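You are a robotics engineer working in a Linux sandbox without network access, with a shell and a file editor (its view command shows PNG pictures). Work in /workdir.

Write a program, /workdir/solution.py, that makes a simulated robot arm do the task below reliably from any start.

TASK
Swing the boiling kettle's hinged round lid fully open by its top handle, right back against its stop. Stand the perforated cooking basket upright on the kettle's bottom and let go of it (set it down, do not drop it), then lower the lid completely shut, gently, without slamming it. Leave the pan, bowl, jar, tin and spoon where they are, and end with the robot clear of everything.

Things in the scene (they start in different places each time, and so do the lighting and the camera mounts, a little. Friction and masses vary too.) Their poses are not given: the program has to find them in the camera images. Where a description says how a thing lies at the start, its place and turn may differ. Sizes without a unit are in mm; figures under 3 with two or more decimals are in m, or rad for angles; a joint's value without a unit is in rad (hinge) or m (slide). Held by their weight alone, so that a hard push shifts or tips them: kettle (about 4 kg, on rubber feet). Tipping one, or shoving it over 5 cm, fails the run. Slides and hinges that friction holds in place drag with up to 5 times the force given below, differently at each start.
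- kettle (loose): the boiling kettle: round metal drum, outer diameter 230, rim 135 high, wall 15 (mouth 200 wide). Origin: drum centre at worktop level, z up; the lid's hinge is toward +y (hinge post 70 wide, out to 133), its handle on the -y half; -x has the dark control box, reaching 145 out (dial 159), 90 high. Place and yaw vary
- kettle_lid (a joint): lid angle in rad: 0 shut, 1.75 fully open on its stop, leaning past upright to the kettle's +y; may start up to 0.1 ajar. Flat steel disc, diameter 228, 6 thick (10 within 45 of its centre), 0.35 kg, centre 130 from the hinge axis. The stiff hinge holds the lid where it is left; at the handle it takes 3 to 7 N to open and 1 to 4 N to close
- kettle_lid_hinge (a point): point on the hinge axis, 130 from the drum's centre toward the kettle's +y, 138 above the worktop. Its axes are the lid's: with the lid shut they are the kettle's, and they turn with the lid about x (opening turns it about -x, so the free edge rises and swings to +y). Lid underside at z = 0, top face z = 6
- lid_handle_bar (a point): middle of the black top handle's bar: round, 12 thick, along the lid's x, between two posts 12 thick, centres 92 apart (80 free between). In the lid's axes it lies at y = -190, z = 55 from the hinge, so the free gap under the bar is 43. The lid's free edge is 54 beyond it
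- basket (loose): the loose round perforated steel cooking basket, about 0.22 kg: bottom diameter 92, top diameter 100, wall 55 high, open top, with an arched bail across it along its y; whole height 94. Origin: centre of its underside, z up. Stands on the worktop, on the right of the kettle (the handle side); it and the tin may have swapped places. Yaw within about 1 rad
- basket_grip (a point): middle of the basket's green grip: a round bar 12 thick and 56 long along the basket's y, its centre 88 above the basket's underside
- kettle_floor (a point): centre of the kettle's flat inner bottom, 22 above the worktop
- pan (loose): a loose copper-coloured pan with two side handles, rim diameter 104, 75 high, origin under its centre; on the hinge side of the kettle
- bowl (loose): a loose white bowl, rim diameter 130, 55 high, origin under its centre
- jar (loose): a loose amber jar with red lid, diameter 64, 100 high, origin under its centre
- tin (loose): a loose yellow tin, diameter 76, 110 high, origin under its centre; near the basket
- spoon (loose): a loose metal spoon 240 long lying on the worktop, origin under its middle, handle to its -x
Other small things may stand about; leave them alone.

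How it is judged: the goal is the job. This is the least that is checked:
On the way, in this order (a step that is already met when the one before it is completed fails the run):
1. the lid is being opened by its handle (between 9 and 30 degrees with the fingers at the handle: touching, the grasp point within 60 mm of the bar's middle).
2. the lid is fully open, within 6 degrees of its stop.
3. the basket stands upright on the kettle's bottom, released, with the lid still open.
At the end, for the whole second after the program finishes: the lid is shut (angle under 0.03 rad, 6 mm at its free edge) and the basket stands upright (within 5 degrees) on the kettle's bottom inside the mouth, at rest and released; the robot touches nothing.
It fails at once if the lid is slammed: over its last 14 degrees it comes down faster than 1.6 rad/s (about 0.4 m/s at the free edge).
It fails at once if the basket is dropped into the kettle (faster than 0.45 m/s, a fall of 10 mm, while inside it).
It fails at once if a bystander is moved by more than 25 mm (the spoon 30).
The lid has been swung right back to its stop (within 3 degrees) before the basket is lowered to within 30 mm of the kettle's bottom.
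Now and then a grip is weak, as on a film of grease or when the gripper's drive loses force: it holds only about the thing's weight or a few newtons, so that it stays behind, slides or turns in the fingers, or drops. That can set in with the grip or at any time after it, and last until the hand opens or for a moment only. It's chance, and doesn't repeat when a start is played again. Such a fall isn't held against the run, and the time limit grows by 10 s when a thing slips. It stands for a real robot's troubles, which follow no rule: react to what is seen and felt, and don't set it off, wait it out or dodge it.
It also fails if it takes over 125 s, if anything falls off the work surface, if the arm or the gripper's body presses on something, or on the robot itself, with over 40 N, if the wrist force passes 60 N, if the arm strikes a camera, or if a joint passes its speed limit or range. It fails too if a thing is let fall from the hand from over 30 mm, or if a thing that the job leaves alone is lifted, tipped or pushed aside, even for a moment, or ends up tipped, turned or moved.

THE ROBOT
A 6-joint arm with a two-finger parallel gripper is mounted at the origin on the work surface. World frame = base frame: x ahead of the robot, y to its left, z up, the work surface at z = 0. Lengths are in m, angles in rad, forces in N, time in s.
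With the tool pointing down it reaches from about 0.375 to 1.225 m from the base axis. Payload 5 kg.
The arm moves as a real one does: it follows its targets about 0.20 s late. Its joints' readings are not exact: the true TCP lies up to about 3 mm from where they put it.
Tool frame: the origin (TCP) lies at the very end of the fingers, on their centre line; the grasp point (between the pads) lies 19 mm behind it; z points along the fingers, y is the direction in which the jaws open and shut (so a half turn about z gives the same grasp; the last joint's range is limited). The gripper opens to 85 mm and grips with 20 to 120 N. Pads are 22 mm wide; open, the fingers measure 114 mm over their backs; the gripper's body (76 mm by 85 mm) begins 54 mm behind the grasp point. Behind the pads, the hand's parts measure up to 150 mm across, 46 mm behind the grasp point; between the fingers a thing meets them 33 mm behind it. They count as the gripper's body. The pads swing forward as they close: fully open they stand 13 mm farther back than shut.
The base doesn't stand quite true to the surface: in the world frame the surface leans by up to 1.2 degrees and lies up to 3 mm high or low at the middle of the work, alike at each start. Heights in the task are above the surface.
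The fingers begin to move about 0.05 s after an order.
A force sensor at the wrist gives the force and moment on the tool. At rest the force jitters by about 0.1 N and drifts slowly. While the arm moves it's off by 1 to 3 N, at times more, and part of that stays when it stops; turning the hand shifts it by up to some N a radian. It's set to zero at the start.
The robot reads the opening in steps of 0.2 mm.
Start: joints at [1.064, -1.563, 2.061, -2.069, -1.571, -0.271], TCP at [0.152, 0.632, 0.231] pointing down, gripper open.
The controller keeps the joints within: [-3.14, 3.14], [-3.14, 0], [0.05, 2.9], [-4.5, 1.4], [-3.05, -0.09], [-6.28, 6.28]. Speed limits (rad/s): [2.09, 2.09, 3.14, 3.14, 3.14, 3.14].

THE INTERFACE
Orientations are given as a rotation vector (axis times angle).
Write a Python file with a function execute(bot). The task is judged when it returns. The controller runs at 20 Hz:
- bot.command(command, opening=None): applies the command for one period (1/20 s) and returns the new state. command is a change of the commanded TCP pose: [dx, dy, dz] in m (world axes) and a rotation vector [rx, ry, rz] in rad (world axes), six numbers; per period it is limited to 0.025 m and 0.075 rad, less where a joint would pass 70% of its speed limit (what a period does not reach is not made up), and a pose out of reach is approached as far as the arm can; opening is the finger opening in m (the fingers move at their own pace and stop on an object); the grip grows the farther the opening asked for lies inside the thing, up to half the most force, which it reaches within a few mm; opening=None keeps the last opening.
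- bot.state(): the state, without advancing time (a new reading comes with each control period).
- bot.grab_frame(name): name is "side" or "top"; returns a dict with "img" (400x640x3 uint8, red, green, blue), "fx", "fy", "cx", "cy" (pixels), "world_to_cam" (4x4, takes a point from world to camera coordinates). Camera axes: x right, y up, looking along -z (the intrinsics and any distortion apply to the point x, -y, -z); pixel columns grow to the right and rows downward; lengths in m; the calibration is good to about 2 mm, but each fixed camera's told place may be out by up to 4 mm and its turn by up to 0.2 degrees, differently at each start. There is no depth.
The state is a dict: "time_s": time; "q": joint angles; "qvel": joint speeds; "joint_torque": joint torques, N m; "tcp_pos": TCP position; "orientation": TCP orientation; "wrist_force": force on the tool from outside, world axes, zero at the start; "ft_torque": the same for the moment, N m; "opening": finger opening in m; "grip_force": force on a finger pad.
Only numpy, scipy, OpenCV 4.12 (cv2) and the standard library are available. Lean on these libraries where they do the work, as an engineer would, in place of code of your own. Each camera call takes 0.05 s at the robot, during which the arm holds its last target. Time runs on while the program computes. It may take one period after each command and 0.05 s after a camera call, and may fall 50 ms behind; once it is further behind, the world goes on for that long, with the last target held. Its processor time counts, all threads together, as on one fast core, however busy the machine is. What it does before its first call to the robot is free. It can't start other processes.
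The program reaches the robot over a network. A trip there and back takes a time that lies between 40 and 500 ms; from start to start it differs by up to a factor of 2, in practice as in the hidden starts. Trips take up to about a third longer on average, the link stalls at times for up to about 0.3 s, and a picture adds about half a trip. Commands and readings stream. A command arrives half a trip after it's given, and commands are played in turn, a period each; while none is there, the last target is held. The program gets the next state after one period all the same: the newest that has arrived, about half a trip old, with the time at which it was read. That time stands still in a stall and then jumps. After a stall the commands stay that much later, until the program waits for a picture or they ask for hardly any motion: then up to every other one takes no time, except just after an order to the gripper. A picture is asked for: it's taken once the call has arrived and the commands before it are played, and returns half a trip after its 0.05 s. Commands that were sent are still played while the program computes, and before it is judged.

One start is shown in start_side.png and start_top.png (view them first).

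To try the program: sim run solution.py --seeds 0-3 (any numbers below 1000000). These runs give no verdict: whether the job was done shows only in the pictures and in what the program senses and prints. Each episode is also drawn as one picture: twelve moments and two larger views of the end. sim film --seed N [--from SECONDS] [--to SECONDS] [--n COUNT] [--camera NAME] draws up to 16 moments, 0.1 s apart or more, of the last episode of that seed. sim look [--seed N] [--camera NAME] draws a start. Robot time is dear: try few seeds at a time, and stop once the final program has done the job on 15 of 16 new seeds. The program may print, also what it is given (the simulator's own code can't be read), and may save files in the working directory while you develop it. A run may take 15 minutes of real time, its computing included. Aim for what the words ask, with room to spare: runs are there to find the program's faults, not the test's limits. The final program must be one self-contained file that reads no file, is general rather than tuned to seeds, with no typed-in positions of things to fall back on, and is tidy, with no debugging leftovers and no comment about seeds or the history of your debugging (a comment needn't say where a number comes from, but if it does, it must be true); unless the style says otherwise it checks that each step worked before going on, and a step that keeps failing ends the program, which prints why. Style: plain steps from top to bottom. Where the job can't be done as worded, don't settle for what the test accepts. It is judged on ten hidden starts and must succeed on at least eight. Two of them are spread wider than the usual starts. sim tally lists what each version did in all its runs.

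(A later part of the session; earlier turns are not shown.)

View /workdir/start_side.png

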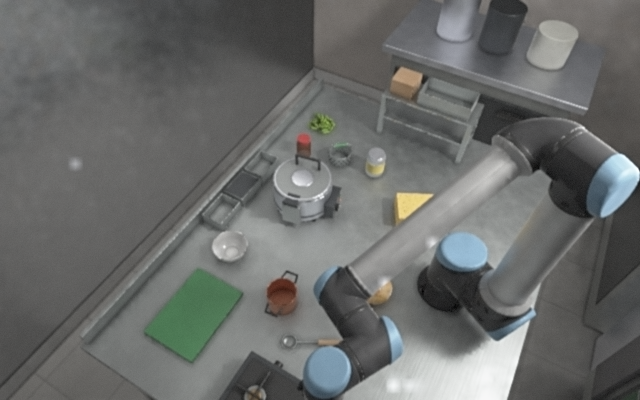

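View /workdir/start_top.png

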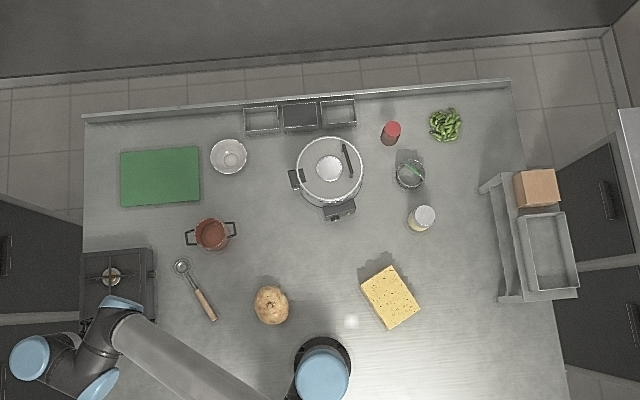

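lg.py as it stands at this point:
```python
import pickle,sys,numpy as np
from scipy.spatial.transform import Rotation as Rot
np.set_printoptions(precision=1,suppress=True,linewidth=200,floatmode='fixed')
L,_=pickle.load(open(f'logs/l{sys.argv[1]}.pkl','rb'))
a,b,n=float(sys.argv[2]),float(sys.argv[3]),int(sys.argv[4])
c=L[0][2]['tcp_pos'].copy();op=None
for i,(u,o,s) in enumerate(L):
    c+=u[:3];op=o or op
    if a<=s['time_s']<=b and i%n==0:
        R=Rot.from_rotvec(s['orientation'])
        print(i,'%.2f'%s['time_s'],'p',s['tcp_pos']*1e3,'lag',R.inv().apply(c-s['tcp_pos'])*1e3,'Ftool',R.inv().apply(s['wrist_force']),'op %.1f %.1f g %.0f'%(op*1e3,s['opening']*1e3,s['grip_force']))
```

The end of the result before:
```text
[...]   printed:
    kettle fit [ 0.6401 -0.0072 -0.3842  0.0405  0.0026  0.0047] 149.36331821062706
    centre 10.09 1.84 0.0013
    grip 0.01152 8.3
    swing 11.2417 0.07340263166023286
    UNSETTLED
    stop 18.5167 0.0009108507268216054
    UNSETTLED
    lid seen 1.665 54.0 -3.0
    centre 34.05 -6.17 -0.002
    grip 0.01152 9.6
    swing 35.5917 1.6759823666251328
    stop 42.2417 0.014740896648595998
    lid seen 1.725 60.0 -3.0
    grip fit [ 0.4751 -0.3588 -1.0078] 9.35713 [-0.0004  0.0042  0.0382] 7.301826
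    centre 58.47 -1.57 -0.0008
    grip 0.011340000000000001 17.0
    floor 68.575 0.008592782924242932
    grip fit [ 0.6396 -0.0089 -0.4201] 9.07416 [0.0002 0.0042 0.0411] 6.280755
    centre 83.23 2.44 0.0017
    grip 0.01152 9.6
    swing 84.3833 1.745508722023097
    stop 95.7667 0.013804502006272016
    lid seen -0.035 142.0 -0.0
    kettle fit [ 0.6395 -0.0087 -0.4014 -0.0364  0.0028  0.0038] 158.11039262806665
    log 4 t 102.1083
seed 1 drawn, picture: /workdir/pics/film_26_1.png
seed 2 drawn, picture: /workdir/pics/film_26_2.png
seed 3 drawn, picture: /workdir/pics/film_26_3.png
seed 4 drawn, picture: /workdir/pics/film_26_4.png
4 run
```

View /workdir/pics/film_26_3.png

```bash
cd /workdir; echo s3; python3 lg.py 5 9 22 5; echo; python3 lg.py 5 33 39 5; echo; python3 lg.py 5 76 90 8; echo s4; python3 lg.py 4 11 20 6;echo; python3 lg.py 4 35 43 6; echo s1;python3 lg.py 2 10 20 6
```

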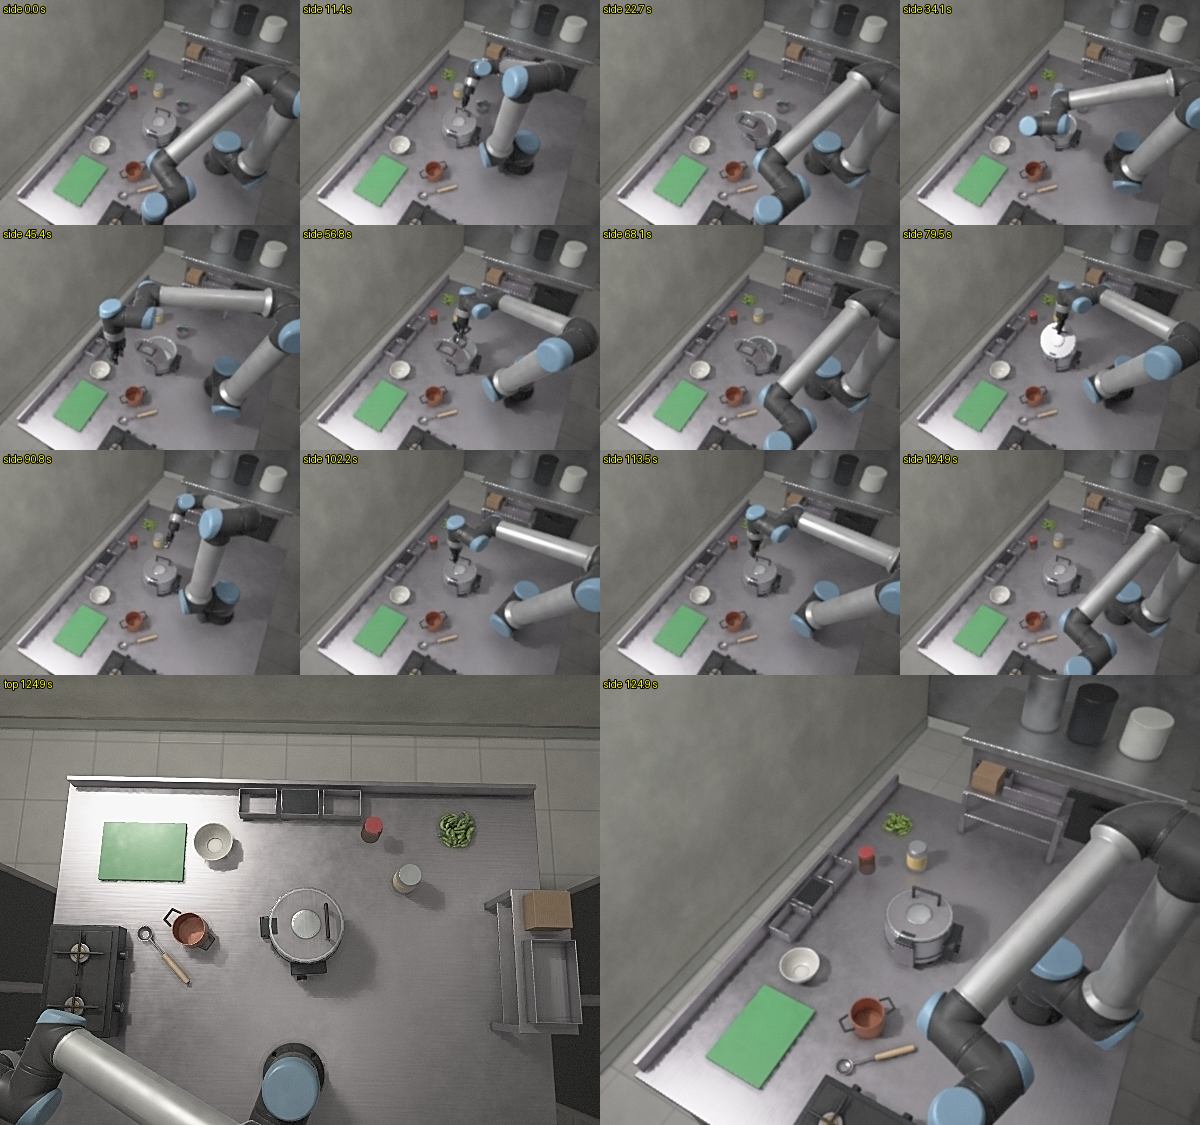

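```text
s3
160 9.12 p [450.3 -61.2 192.1] lag [-0.0 -0.0 -0.0] Ftool [ 0.0  1.0 -0.3] op 21.5 27.2 g 0
165 9.38 p [450.3 -61.2 192.1] lag [-0.0 -0.0 -0.0] Ftool [ 0.0  0.9 -0.3] op 18.0 23.0 g 0
170 9.63 p [450.3 -61.2 192.1] lag [-0.0  0.0 -0.0] Ftool [-0.1  0.8 -0.4] op 14.5 19.6 g 0
175 9.82 p [450.3 -61.2 192.1] lag [-0.0 -0.0  0.0] Ftool [ 0.1  0.9 -0.4] op 12.0 17.3 g 0
180 10.10 p [450.4 -61.5 192.0] lag [-0.0  0.0  0.4] Ftool [-0.5  9.8 -2.5] op 15.8 13.3 g 5
185 10.40 p [450.4 -61.6 192.1] lag [-0.1  1.0  0.9] Ftool [-0.1  0.7  0.1] op 15.8 15.1 g 0
190 10.65 p [450.3 -61.3 191.8] lag [0.0 0.9 0.4] Ftool [-0.3  0.9 -0.1] op 11.4 15.8 g 0
195 10.88 p [450.3 -61.5 191.1] lag [0.0 0.3 0.1] Ftool [-0.0  0.8 -0.2] op 11.4 15.8 g 0
200 11.08 p [450.3 -61.5 190.9] lag [-0.0  0.1  0.0] Ftool [-0.2 -1.8 -0.9] op 11.4 11.5 g 8
205 11.38 p [450.3 -61.5 190.9] lag [-0.0 -0.6 -0.3] Ftool [-0.5 -2.2 -1.1] op 11.4 11.5 g 8
210 11.63 p [450.3 -61.5 190.9] lag [-0.0 -5.1 -2.3] Ftool [-0.4 -2.1 -1.1] op 11.4 11.5 g 8
215 11.88 p [450.2 -61.3 191.5] lag [  0.1 -13.0  -5.5] Ftool [2.2 6.9 4.0] op 11.4 11.5 g 8
220 12.13 p [450.2 -59.9 196.0] lag [  0.0 -21.0  -8.1] Ftool [2.3 7.5 2.0] op 11.4 11.5 g 8
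225 12.38 p [450.1 -57.2 204.0] lag [ -0.1 -29.0 -10.2] Ftool [ 0.8  8.8 -0.5] op 11.4 11.5 g 8
230 12.61 p [449.8 -52.7 215.0] lag [ -0.2 -37.0 -12.0] Ftool [-0.0 11.0 -4.1] op 11.4 11.5 g 8
235 12.88 p [449.4 -45.6 228.9] lag [ -0.2 -43.6 -13.2] Ftool [-0.6 11.9 -6.2] op 11.4 11.5 g 8
240 13.09 p [448.8 -37.1 242.2] lag [ -0.3 -51.9 -14.5] Ftool [-1.5 11.8 -6.8] op 11.4 11.5 g 9
245 13.39 p [447.6 -20.6 262.2] lag [ -0.3 -51.2 -14.6] Ftool [-1.1 12.5 -7.8] op 11.4 11.5 g 9
250 13.65 p [446.4  -2.5 278.9] lag [ -0.4 -52.0 -14.7] Ftool [ 1.0 12.9 -7.4] op 11.4 11.5 g 9
255 13.89 p [445.0  17.2 292.8] lag [ -0.5 -53.0 -14.8] Ftool [-0.0 13.9 -8.7] op 11.4 11.5 g 9
260 14.15 p [443.5  39.2 304.4] lag [ -0.6 -52.1 -14.4] Ftool [ -1.0  14.5 -11.0] op 11.4 11.5 g 11
265 14.38 p [442.0  60.2 312.3] lag [ -0.7 -51.8 -14.1] Ftool [ -0.3  15.5 -13.8] op 11.4 11.5 g 12
270 14.61 p [440.6  82.2 317.5] lag [ -0.9 -48.7 -13.4] Ftool [ -1.6  18.6 -15.2] op 11.4 11.5 g 12
275 14.86 p [439.0 104.7 319.8] lag [ -1.0 -42.4 -12.2] Ftool [ -2.4  19.1 -14.7] op 11.4 11.5 g 11
280 14.93 p [438.5 111.0 319.8] lag [ -1.0 -48.4 -13.2] Ftool [ -2.4  18.4 -14.5] op 11.4 11.5 g 11
285 15.35 p [436.7 140.8 317.9] lag [ -1.4 -27.9  -8.1] Ftool [ -1.2  20.6 -20.8] op 11.4 11.5 g 12
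290 15.63 p [436.3 153.0 316.2] lag [ -1.8 -20.3  -5.0] Ftool [ -0.3  26.7 -27.8] op 11.4 11.5 g 14
295 15.90 p [436.1 164.0 314.1] lag [ -2.5 -10.8  -0.6] Ftool [ -0.9  32.2 -36.7] op 11.4 11.5 g 16
300 16.11 p [436.1 169.5 313.0] lag [-2.8 -6.0  2.0] Ftool [  1.0  34.2 -32.7] op 11.4 11.5 g 17
305 16.38 p [435.3 172.3 311.1] lag [-2.3 -2.7  2.5] Ftool [  0.7  28.4 -24.0] op 11.4 11.5 g 14
310 16.59 p [435.0 172.5 310.5] lag [-2.0 -2.2  2.3] Ftool [ -0.8  26.5 -26.8] op 11.4 11.5 g 15
315 16.87 p [435.0 172.5 310.5] lag [-2.0 -2.1  2.3] Ftool [ -0.7  26.5 -26.6] op 11.4 11.5 g 14
320 17.14 p [435.0 172.5 310.5] lag [-2.0 -2.1  2.3] Ftool [ -0.7  26.4 -26.6] op 11.4 11.5 g 14
325 17.40 p [435.0 172.5 310.5] lag [-2.0 -2.1  2.3] Ftool [ -0.8  26.4 -26.6] op 11.4 11.5 g 14
330 17.57 p [435.0 172.5 310.5] lag [-2.0 -2.1  2.3] Ftool [ -0.8  26.5 -26.7] op 11.4 11.5 g 14
335 17.87 p [435.0 172.5 310.5] lag [-2.0 -2.1  2.3] Ftool [ -0.8  26.5 -26.7] op 11.4 11.5 g 14
340 18.15 p [435.0 172.5 310.5] lag [-3.9 -5.2  4.1] Ftool [ -0.7  26.6 -26.7] op 11.4 11.5 g 14
345 18.39 p [434.6 172.5 309.8] lag [-3.5 -5.1  3.5] Ftool [ -0.9  28.1 -25.5] op 11.4 11.5 g 14
350 18.64 p [433.6 173.4 307.9] lag [-2.6 -3.5  2.6] Ftool [ -0.4  31.5 -35.4] op 46.0 11.5 g 17
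355 18.90 p [433.4 173.9 307.3] lag [-2.3 -2.8  2.6] Ftool [ -0.4  30.0 -32.9] op 46.0 11.5 g 16
360 19.12 p [431.1 173.7 303.9] lag [-0.1 -0.4  0.1] Ftool [-1.8  6.9  0.7] op 46.0 34.9 g 4
365 19.39 p [431.4 173.9 304.1] lag [ -0.1  -0.3 -12.2] Ftool [ 1.5  5.1 -3.3] op 46.0 46.1 g 2
370 19.63 p [431.4 173.9 304.1] lag [  0.0  -0.3 -52.8] Ftool [ 1.6  5.2 -2.5] op 46.0 46.1 g 2
375 19.82 p [430.8 177.1 306.9] lag [ -0.4  -0.1 -74.0] Ftool [0.5 5.2 5.0] op 46.0 46.1 g 2
380 20.15 p [429.5 205.9 335.3] lag [ -1.2  18.9 -53.7] Ftool [-0.7  0.4  1.1] op 46.0 46.1 g 0
385 20.40 p [427.6 225.9 355.4] lag [ -1.0  50.5 -76.5] Ftool [-0.5  0.1  0.5] op 46.0 46.1 g 0
390 20.65 p [426.9 230.2 381.3] lag [  -6.5   -9.4 -109.1] Ftool [ 0.1 -0.5  1.6] op 46.0 46.1 g 0
395 20.89 p [426.5 242.0 432.1] lag [ -22.2 -102.5 -123.1] Ftool [ 0.6  3.0 -0.7] op 46.0 46.1 g 0
400 21.15 p [417.4 300.5 449.4] lag [ -21.5 -155.1 -114.9] Ftool [ 0.2  0.7 -0.4] op 46.0 46.1 g 0
405 21.40 p [393.7 381.7 449.2] lag [  -9.2 -184.7  -93.9] Ftool [-0.3 -0.6 -2.7] op 46.0 46.1 g 0
410 21.64 p [355.3 462.0 448.1] lag [   4.3 -190.7  -41.0] Ftool [ 0.4  0.3 -0.1] op 46.0 46.1 g 0
415 21.88 p [301.9 538.1 447.3] lag [   0.3 -175.1   56.0] Ftool [ 1.1  0.2 -0.0] op 46.0 46.1 g 0

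620 33.09 p [433.9 160.4 311.2] lag [ 0.0  0.0 -0.1] Ftool [ 0.7 -2.0 -0.3] op 13.4 12.1 g 5
625 33.35 p [434.0 160.3 311.3] lag [ 0.0 -0.2 -0.1] Ftool [0.3 0.6 0.2] op 13.4 13.5 g 0
630 33.58 p [434.0 160.4 311.3] lag [ 0.0 -0.1 -0.0] Ftool [0.3 0.6 0.2] op 11.4 13.5 g 0
635 33.85 p [433.9 160.5 311.2] lag [ 0.0  0.0 -0.0] Ftool [ 0.3 -1.0 -0.3] op 11.4 11.7 g 12
640 34.11 p [433.9 160.5 311.2] lag [-0.0 -0.0 -0.0] Ftool [ 0.3 -0.6 -0.1] op 11.4 11.7 g 13
645 34.31 p [433.9 160.5 311.2] lag [ 0.0 -1.9 -0.9] Ftool [ 0.3 -0.7 -0.1] op 11.4 11.7 g 13
650 34.61 p [433.9 160.6 311.2] lag [-0.0 -5.5 -2.4] Ftool [0.3 1.8 1.6] op 11.4 11.7 g 12
655 34.85 p [433.9 162.2 310.8] lag [-0.1 -7.9 -3.3] Ftool [-0.0  5.6  1.5] op 11.4 11.7 g 12
660 35.10 p [433.8 165.5 310.1] lag [-0.3 -6.8 -2.6] Ftool [ 0.0  7.2 -1.7] op 11.4 11.7 g 12
665 35.36 p [433.8 169.5 309.1] lag [-0.5 -3.3 -0.7] Ftool [ 0.9  8.9 -5.2] op 11.4 11.7 g 12
670 35.55 p [433.8 171.5 308.6] lag [-0.6 -1.4  0.3] Ftool [ 0.5  9.5 -7.2] op 11.4 11.7 g 12
675 35.86 p [433.8 172.3 308.4] lag [-0.7 -0.8  0.7] Ftool [ 1.2  9.7 -6.8] op 11.4 11.7 g 12
680 36.03 p [433.8 172.3 308.4] lag [-0.7 -1.5  0.4] Ftool [ 1.2  9.8 -7.0] op 11.4 11.7 g 12
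685 36.32 p [433.8 172.3 308.4] lag [-0.7 -2.1  0.1] Ftool [ 1.2  9.7 -6.9] op 11.4 11.7 g 12
690 36.60 p [433.7 173.1 308.2] lag [-0.7 -1.8  0.3] Ftool [ 0.9 10.1 -7.8] op 11.4 11.7 g 12
695 36.85 p [433.7 173.7 308.0] lag [-0.8 -2.1  0.2] Ftool [ 1.2 10.3 -8.2] op 11.4 11.7 g 12
700 36.95 p [433.7 173.8 308.0] lag [-0.8 -2.1  0.2] Ftool [ 1.4 10.4 -8.2] op 11.4 11.7 g 12
705 37.33 p [433.7 174.9 307.7] lag [-0.8 -2.1  0.3] Ftool [ 1.4 11.0 -9.7] op 11.4 11.7 g 12
710 37.58 p [433.7 175.1 307.6] lag [-0.9 -2.2  0.3] Ftool [ 1.6 11.1 -9.6] op 11.4 11.7 g 12
715 37.79 p [433.7 175.8 307.4] lag [-0.9 -0.6  1.1] Ftool [  1.4  11.5 -10.5] op 46.0 11.7 g 12
720 38.11 p [433.7 176.5 307.2] lag [-0.9 -0.0  1.4] Ftool [  1.5  11.5 -10.8] op 46.0 11.7 g 12
725 38.34 p [432.9 175.8 306.1] lag [-0.0  0.3  0.2] Ftool [-0.1  0.4  0.4] op 46.0 28.6 g 0
730 38.60 p [432.9 175.4 306.2] lag [ 0.1  0.0 -3.8] Ftool [0.2 0.6 0.4] op 46.0 46.1 g 0
735 38.83 p [432.8 175.4 306.2] lag [  0.7   0.2 -35.4] Ftool [0.2 0.7 0.4] op 46.0 46.1 g 0

1440 76.23 p [432.9 174.9 306.3] lag [-0.0  0.1  0.0] Ftool [ 0.5 -1.2 -0.3] op 11.4 11.7 g 12
1448 76.62 p [432.9 174.9 306.3] lag [-0.0  4.0  1.9] Ftool [ 0.4 -1.2 -0.5] op 11.4 11.7 g 12
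1456 76.95 p [432.9 174.2 306.5] lag [ 0.0 16.9  8.7] Ftool [ 0.6 -4.7 -1.4] op 11.4 11.7 g 12
1464 77.43 p [433.1 162.4 309.6] lag [ 0.7 28.2 14.7] Ftool [-2.0 -9.4  7.7] op 11.4 11.7 g 13
1472 77.81 p [434.3 143.0 313.8] lag [ 1.0 38.8 22.0] Ftool [-1.6 -9.9  8.7] op 11.4 11.7 g 15
1480 78.22 p [436.5 112.1 316.5] lag [ 1.1 44.2 26.2] Ftool [-2.7 -9.0  9.8] op 11.4 11.7 g 20
1488 78.63 p [439.1  75.5 312.8] lag [ 1.3 46.8 28.2] Ftool [-3.6 -8.0  9.2] op 11.4 11.7 g 23
1496 78.95 p [441.3  45.6 303.9] lag [ 1.3 52.8 33.7] Ftool [-3.4 -7.4  9.4] op 11.4 11.7 g 23
1504 79.43 p [444.5   3.5 280.4] lag [ 1.1 43.2 25.0] Ftool [-4.7 -6.3 10.1] op 11.4 11.7 g 12
1512 79.83 p [446.5 -23.5 255.8] lag [ 1.1 37.1 20.5] Ftool [-10.5  -5.4   6.8] op 11.4 11.5 g 9
1520 80.22 p [448.0 -42.6 230.4] lag [ 1.0 27.4 14.0] Ftool [-11.5  -5.0   3.9] op 11.4 11.5 g 9
1528 80.63 p [448.8 -53.8 209.0] lag [ 1.0 15.0  6.5] Ftool [-13.6  -5.0   3.8] op 11.4 11.5 g 9
1536 81.02 p [449.2 -58.7 196.6] lag [0.9 3.8 0.7] Ftool [-12.5  -4.9   4.8] op 11.4 11.5 g 9
1544 81.40 p [449.3 -59.9 193.0] lag [ 0.9  0.4 -0.9] Ftool [-12.4  -4.9   5.3] op 11.4 11.5 g 9
1552 81.82 p [449.3 -60.0 192.9] lag [ 0.9  1.3 -0.5] Ftool [-12.3  -5.0   5.2] op 11.4 11.5 g 9
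1560 82.23 p [449.3 -60.1 192.2] lag [ 0.9  1.4 -0.5] Ftool [-12.4  -4.9   5.0] op 11.4 11.5 g 9
1568 82.61 p [449.3 -60.4 191.4] lag [ 0.9  1.5 -0.4] Ftool [-12.4  -5.0   5.1] op 11.4 11.5 g 9
1576 83.03 p [449.3 -60.8 190.2] lag [ 0.9  1.5 -0.4] Ftool [-12.4  -4.9   5.2] op 11.4 11.5 g 9
1584 83.40 p [449.3 -61.0 189.2] lag [ 0.9  1.5 -0.5] Ftool [-12.5  -4.9   5.5] op 11.4 11.5 g 9
1592 83.75 p [449.4 -61.2 188.6] lag [ 0.9  1.6 -0.4] Ftool [-12.5  -5.1   5.3] op 11.4 11.5 g 9
1600 84.17 p [449.4 -61.5 187.5] lag [ 1.0  1.3 -0.5] Ftool [-12.6  -5.2   5.5] op 11.4 11.5 g 9
1608 84.62 p [449.4 -61.7 186.9] lag [ 1.0  1.5 -0.5] Ftool [-12.7  -5.1   5.4] op 11.4 11.5 g 9
1616 85.02 p [449.4 -62.0 185.8] lag [ 0.9  1.5 -0.4] Ftool [-12.8  -5.2   5.3] op 11.4 11.5 g 9
1624 85.39 p [449.4 -62.3 184.9] lag [ 1.0  1.5 -0.5] Ftool [-13.0  -5.3   5.6] op 11.4 11.5 g 9
1632 85.78 p [449.4 -62.5 184.0] lag [ 1.0  1.5 -0.5] Ftool [-13.0  -5.2   5.6] op 11.4 11.5 g 9
1640 86.23 p [449.4 -62.8 183.0] lag [ 1.0  1.5 -0.5] Ftool [-13.2  -5.5   5.7] op 11.4 11.5 g 9
1648 86.62 p [449.4 -63.0 182.0] lag [ 1.0  1.4 -0.5] Ftool [-13.2  -5.3   5.7] op 11.4 11.5 g 9
1656 87.03 p [449.5 -63.3 181.1] lag [ 0.9  1.4 -0.5] Ftool [-11.9  -5.3   5.7] op 11.4 11.5 g 9
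1664 87.41 p [449.6 -63.5 180.2] lag [ 0.9  1.4 -0.5] Ftool [-11.9  -5.3   5.6] op 11.4 11.5 g 9
1672 87.78 p [449.6 -63.7 179.3] lag [ 0.9  1.5 -0.5] Ftool [-12.0  -5.4   5.7] op 11.4 11.5 g 9
1680 88.19 p [449.6 -63.9 178.5] lag [ 0.9  1.5 -0.5] Ftool [-12.1  -5.3   6.0] op 11.4 11.5 g 9
1688 88.63 p [449.6 -64.1 177.5] lag [ 0.9  1.4 -0.5] Ftool [-12.5  -8.4   4.4] op 11.4 11.5 g 9
1696 89.03 p [449.7 -64.3 177.2] lag [ 0.8 -0.1 -1.1] Ftool [-15.5 -23.4  -2.8] op 46.0 11.5 g 12
1704 89.41 p [450.6 -65.0 177.9] lag [ 0.2 -0.1 -3.8] Ftool [ 0.1  0.5 -0.1] op 46.0 46.1 g 0
1712 89.78 p [450.6 -65.1 178.0] lag [  0.7  -0.1 -60.7] Ftool [0.1 0.5 0.1] op 46.0 46.1 g 0
s4
198 11.04 p [625.6 -43.8 194.0] lag [0.0 0.1 0.0] Ftool [-0.4 -1.4  0.7] op 11.4 13.1 g 0
204 11.34 p [625.6 -43.8 194.0] lag [-0.0  0.0 -0.0] Ftool [-1.5 -3.5 -0.4] op 11.4 11.5 g 8
210 11.55 p [625.6 -43.8 194.0] lag [-0.0 -3.9 -1.7] Ftool [-1.4 -3.5 -0.4] op 11.4 11.5 g 8
216 11.93 p [625.5 -43.6 194.2] lag [  0.1 -13.5  -5.6] Ftool [3.4 4.3 5.9] op 11.4 11.5 g 8
222 12.24 p [626.1 -42.1 199.0] lag [  0.1 -24.3  -9.2] Ftool [3.9 4.6 5.8] op 11.4 11.5 g 8
228 12.52 p [627.5 -38.7 208.3] lag [  0.1 -35.4 -12.1] Ftool [3.7 6.0 2.6] op 11.4 11.5 g 8
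234 12.84 p [630.6 -31.5 224.5] lag [ -0.0 -42.7 -13.7] Ftool [ 2.5  6.9 -0.8] op 11.4 11.5 g 9
240 13.12 p [634.6 -21.8 241.4] lag [ -0.1 -51.3 -15.1] Ftool [ 1.1  8.3 -2.5] op 11.4 11.5 g 9
246 13.41 p [640.4  -7.3 260.6] lag [ -0.1 -56.7 -15.9] Ftool [-1.0  7.9 -4.9] op 11.4 11.5 g 9
252 13.72 p [648.8  13.2 280.9] lag [ -0.2 -57.2 -15.9] Ftool [-1.9  8.7 -6.9] op 11.4 11.5 g 9
258 14.04 p [659.0  38.1 298.1] lag [ -0.3 -54.8 -15.5] Ftool [-2.6  7.0 -7.7] op 11.4 11.5 g 10
264 14.33 p [669.3  63.3 309.8] lag [ -0.4 -52.5 -14.9] Ftool [-3.7  9.3 -8.8] op 11.4 11.5 g 10
270 14.64 p [680.5  90.5 317.2] lag [ -0.6 -46.2 -13.4] Ftool [ -3.8   9.9 -13.7] op 11.4 11.5 g 11
276 14.92 p [689.8 113.4 319.6] lag [ -0.6 -40.8 -11.9] Ftool [ -4.5  10.1 -16.4] op 11.4 11.5 g 12
282 15.20 p [698.0 133.8 318.8] lag [ -0.6 -32.9  -9.8] Ftool [ -6.5  11.5 -18.7] op 11.4 11.5 g 12
288 15.54 p [705.9 153.7 315.5] lag [ -0.5 -19.7  -5.6] Ftool [ -9.1  13.0 -21.7] op 11.4 11.5 g 13
294 15.83 p [710.5 165.3 312.3] lag [-0.3 -9.1 -1.6] Ftool [-11.0  12.4 -22.0] op 11.4 11.5 g 12
300 16.13 p [712.8 171.3 310.1] lag [-0.2 -2.9  1.0] Ftool [-11.2  12.3 -22.9] op 11.4 11.5 g 13
306 16.35 p [713.4 172.8 309.5] lag [-0.2 -1.3  1.7] Ftool [-10.5  12.3 -22.3] op 11.4 11.5 g 12
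312 16.72 p [713.5 173.1 309.4] lag [-0.3 -1.1  1.8] Ftool [-10.4  12.2 -22.3] op 11.4 11.5 g 12
318 17.04 p [713.5 173.1 309.4] lag [-0.3 -1.1  1.8] Ftool [-10.4  12.3 -22.3] op 11.4 11.5 g 12
324 17.33 p [713.5 173.1 309.4] lag [-0.3 -1.1  1.8] Ftool [-10.4  12.2 -22.3] op 11.4 11.5 g 12
330 17.64 p [713.5 173.1 309.4] lag [-0.3 -1.1  1.8] Ftool [-10.4  12.3 -22.1] op 11.4 11.5 g 12
336 17.95 p [713.5 173.1 309.4] lag [-0.3 -1.1  1.8] Ftool [-10.3  12.3 -22.3] op 11.4 11.5 g 12
342 18.22 p [713.5 173.1 309.4] lag [-0.5 -3.5  3.1] Ftool [-10.2  12.3 -22.2] op 11.4 11.5 g 12
348 18.52 p [713.5 173.0 308.5] lag [-0.5 -3.2  2.3] Ftool [ -5.7  10.7 -21.2] op 11.4 11.5 g 12
354 18.84 p [714.1 173.7 307.4] lag [-0.7 -0.9  2.4] Ftool [ -5.4  13.2 -25.3] op 46.0 11.5 g 13
360 19.12 p [713.1 173.3 305.2] lag [-0.0  0.1  0.4] Ftool [-0.4 -2.6 -0.8] op 46.0 27.4 g 0
366 19.40 p [713.0 173.0 305.0] lag [  0.2   0.1 -12.6] Ftool [-0.3 -2.4 -1.1] op 46.0 46.1 g 0
372 19.74 p [713.0 173.3 305.3] lag [  0.3   0.2 -60.5] Ftool [-0.5 -2.4 -0.5] op 46.0 46.1 g 0

660 35.20 p [712.7 171.8 307.7] lag [ 0.0 -0.3 -0.2] Ftool [-0.3 -2.3 -1.0] op 11.4 17.1 g 0
666 35.54 p [712.9 171.9 307.9] lag [-0.1 -0.3  0.1] Ftool [-1.1  2.5 -1.5] op 11.4 11.5 g 10
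672 35.83 p [712.9 171.9 307.9] lag [-0.1 -0.4  0.1] Ftool [-1.2  2.5 -1.5] op 11.4 11.5 g 10
678 36.12 p [712.9 171.9 307.9] lag [-0.1 -0.6 -0.1] Ftool [-1.2  2.4 -1.3] op 11.4 11.5 g 10
684 36.45 p [712.9 172.0 307.9] lag [-0.1 -0.8 -0.1] Ftool [-1.3  2.8 -1.2] op 11.4 11.5 g 10
690 36.75 p [713.0 172.2 307.8] lag [-0.1 -0.6 -0.0] Ftool [-1.2  2.9 -1.2] op 11.4 11.5 g 10
696 37.02 p [713.1 172.5 307.7] lag [-0.1 -1.4 -0.4] Ftool [-1.3  2.8 -1.3] op 11.4 11.5 g 10
702 37.27 p [713.1 172.5 307.7] lag [-0.1 -1.8 -0.6] Ftool [-1.4  2.9 -1.2] op 11.4 11.5 g 10
708 37.64 p [713.5 173.6 307.2] lag [-0.0 -1.4 -0.4] Ftool [-1.6  2.8 -1.7] op 11.4 11.5 g 10
714 37.87 p [713.7 173.9 307.1] lag [-0.1 -1.8 -0.6] Ftool [-1.5  2.8 -1.4] op 11.4 11.5 g 10
720 38.25 p [714.0 174.8 306.7] lag [-0.0 -1.6 -0.5] Ftool [-1.9  3.0 -1.6] op 11.4 11.5 g 10
726 38.52 p [714.2 175.4 306.5] lag [-0.0 -1.8 -0.6] Ftool [-2.0  3.2 -1.6] op 11.4 11.5 g 10
732 38.81 p [714.6 176.2 306.2] lag [-0.0 -1.7 -0.5] Ftool [-2.3  2.9 -1.6] op 11.4 11.5 g 10
738 39.14 p [714.8 176.8 305.9] lag [-0.0 -1.7 -0.5] Ftool [-2.2  3.0 -1.8] op 11.4 11.5 g 10
744 39.43 p [715.1 177.4 305.7] lag [-0.0 -1.7 -0.5] Ftool [-2.4  3.1 -1.7] op 11.4 11.5 g 10
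750 39.71 p [715.3 178.1 305.4] lag [-0.0 -1.8 -0.6] Ftool [-2.3  3.0 -2.1] op 11.4 11.5 g 10
756 40.02 p [715.6 178.8 305.1] lag [-0.0 -1.7 -0.5] Ftool [-2.6  3.1 -2.0] op 11.4 11.5 g 10
762 40.34 p [715.9 179.5 304.7] lag [ 0.0 -1.5 -0.4] Ftool [-2.6  3.3 -2.1] op 11.4 11.5 g 10
768 40.60 p [716.1 180.1 304.5] lag [ 0.0 -1.8 -0.5] Ftool [-2.7  3.2 -2.0] op 11.4 11.5 g 10
774 40.94 p [716.4 180.9 304.2] lag [ 0.0 -1.7 -0.5] Ftool [-2.7  3.3 -2.3] op 11.4 11.5 g 10
780 41.25 p [716.7 181.6 303.8] lag [ 0.0 -1.7 -0.5] Ftool [-2.8  3.2 -2.3] op 11.4 11.5 g 10
786 41.52 p [717.0 182.3 303.5] lag [ 0.0 -1.7 -0.5] Ftool [-2.9  3.2 -2.3] op 11.4 11.5 g 10
792 41.82 p [717.3 183.0 303.2] lag [ 0.0 -1.8 -0.5] Ftool [-3.0  3.0 -2.5] op 11.4 11.5 g 10
798 42.14 p [717.6 183.7 302.8] lag [ 0.0 -1.8 -0.5] Ftool [-3.0  5.3 -1.6] op 11.4 11.5 g 10
804 42.44 p [717.9 184.3 302.6] lag [-0.1 -0.1  0.3] Ftool [-2.5  6.5 -1.0] op 46.0 11.5 g 10
810 42.72 p [718.1 184.7 302.4] lag [-0.1  0.4  0.5] Ftool [-2.0  6.8 -2.3] op 46.0 11.5 g 10
s1
186 10.27 p [603.5  12.3 186.7] lag [-0.0 -0.1 -0.0] Ftool [-1.5  1.4  0.8] op 11.4 14.2 g 0
192 10.57 p [603.5  12.3 186.7] lag [ 0.0 -0.1  0.0] Ftool [-1.1  4.8  1.3] op 11.4 11.5 g 9
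198 10.85 p [603.5  12.3 186.7] lag [ 0.0 -3.0 -1.3] Ftool [-1.1  4.8  1.4] op 11.4 11.5 g 9
204 11.18 p [603.3  12.5 187.7] lag [  0.1 -10.7  -4.4] Ftool [-0.6  8.7  2.5] op 11.4 11.5 g 9
210 11.47 p [602.7  14.2 193.8] lag [  0.0 -19.1  -7.4] Ftool [-0.0  9.7  1.7] op 11.4 11.5 g 9
216 11.75 p [601.2  17.7 204.6] lag [ -0.0 -27.6  -9.9] Ftool [-0.3  9.8 -0.3] op 11.4 11.5 g 9
222 12.06 p [598.3  24.6 221.2] lag [ -0.1 -34.0 -11.4] Ftool [ 0.2 10.2 -1.8] op 11.4 11.5 g 9
228 12.38 p [593.5  35.9 241.6] lag [ -0.2 -38.0 -12.3] Ftool [-0.6 10.7 -3.2] op 11.4 11.5 g 9
234 12.63 p [587.9  48.9 259.3] lag [ -0.3 -45.2 -13.7] Ftool [-0.9  9.8 -4.7] op 11.4 11.5 g 9
240 12.93 p [579.6  68.1 279.0] lag [ -0.3 -47.2 -14.1] Ftool [-0.2  9.8 -6.0] op 11.4 11.5 g 9
246 13.28 p [568.1  94.7 298.0] lag [ -0.4 -42.9 -13.3] Ftool [-0.2  9.0 -6.2] op 11.4 11.5 g 9
252 13.55 p [557.9 118.3 309.1] lag [ -0.5 -43.2 -13.4] Ftool [-0.7  8.5 -7.3] op 11.4 11.5 g 9
258 13.86 p [546.3 145.1 316.4] lag [ -0.5 -38.5 -12.4] Ftool [ 1.1  7.7 -4.6] op 11.4 11.5 g 9
264 14.12 p [537.0 166.5 318.6] lag [ -0.5 -36.3 -11.9] Ftool [ 2.2  6.9 -4.0] op 11.4 11.5 g 9
270 14.44 p [526.5 190.1 317.4] lag [ -0.4 -26.8  -9.7] Ftool [ 3.0  4.0 -1.0] op 11.4 11.5 g 9
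276 14.77 p [518.3 208.6 313.8] lag [ -0.2 -17.1  -6.8] Ftool [2.8 3.3 1.3] op 11.4 11.5 g 9
282 15.07 p [513.0 220.6 310.3] lag [-0.1 -8.3 -3.6] Ftool [2.1 3.2 2.2] op 11.4 11.5 g 9
288 15.32 p [510.6 226.0 308.3] lag [-0.1 -2.6 -1.2] Ftool [1.6 1.7 3.3] op 11.4 11.5 g 9
294 15.67 p [509.6 228.2 307.4] lag [-0.1 -0.3 -0.2] Ftool [1.6 2.0 3.9] op 11.4 11.5 g 9
300 15.97 p [509.6 228.3 307.4] lag [-0.1 -0.7 -0.4] Ftool [1.6 2.0 3.8] op 11.4 11.5 g 9
306 16.26 p [509.6 228.4 307.4] lag [-0.1 -1.5 -0.7] Ftool [1.7 2.1 4.0] op 11.4 11.5 g 9
312 16.57 p [509.1 229.4 306.9] lag [-0.1 -1.3 -0.7] Ftool [1.7 2.0 3.9] op 11.4 11.5 g 9
318 16.86 p [508.8 230.0 306.7] lag [-0.0 -1.2 -0.6] Ftool [1.6 1.9 4.3] op 11.4 11.5 g 9
324 17.17 p [508.5 230.8 306.3] lag [-0.0 -1.4 -0.7] Ftool [1.6 1.9 4.1] op 11.4 11.5 g 9
330 17.46 p [508.1 231.6 306.0] lag [-0.0 -1.3 -0.7] Ftool [1.7 2.0 4.2] op 11.4 11.5 g 9
336 17.77 p [507.8 232.3 305.7] lag [-0.0 -1.4 -0.7] Ftool [1.1 1.9 4.0] op 11.4 11.5 g 9
342 18.07 p [507.5 233.1 305.3] lag [-0.0 -1.3 -0.7] Ftool [1.5 1.9 3.9] op 11.4 11.5 g 9
348 18.32 p [507.2 233.7 305.0] lag [-0.0 -1.4 -0.7] Ftool [1.3 1.9 4.3] op 11.4 11.5 g 9
354 18.67 p [506.8 234.6 304.6] lag [-0.0 -1.4 -0.8] Ftool [1.2 1.9 4.5] op 11.4 11.5 g 9
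360 18.97 p [506.5 235.4 304.3] lag [ 0.0 -1.4 -0.7] Ftool [-0.2  3.3  4.6] op 11.4 11.5 g 9
366 19.26 p [506.1 236.0 304.0] lag [ 0.0  0.2 -0.0] Ftool [-1.8  4.7  4.6] op 46.0 11.5 g 9
372 19.57 p [506.1 236.3 304.0] lag [-0.0  0.4  0.2] Ftool [-1.7 -0.8 -1.8] op 46.0 24.8 g 0
378 19.86 p [506.2 235.9 304.2] lag [ 0.2  0.0 -7.6] Ftool [-1.8 -0.8 -1.8] op 46.0 46.1 g 0
```

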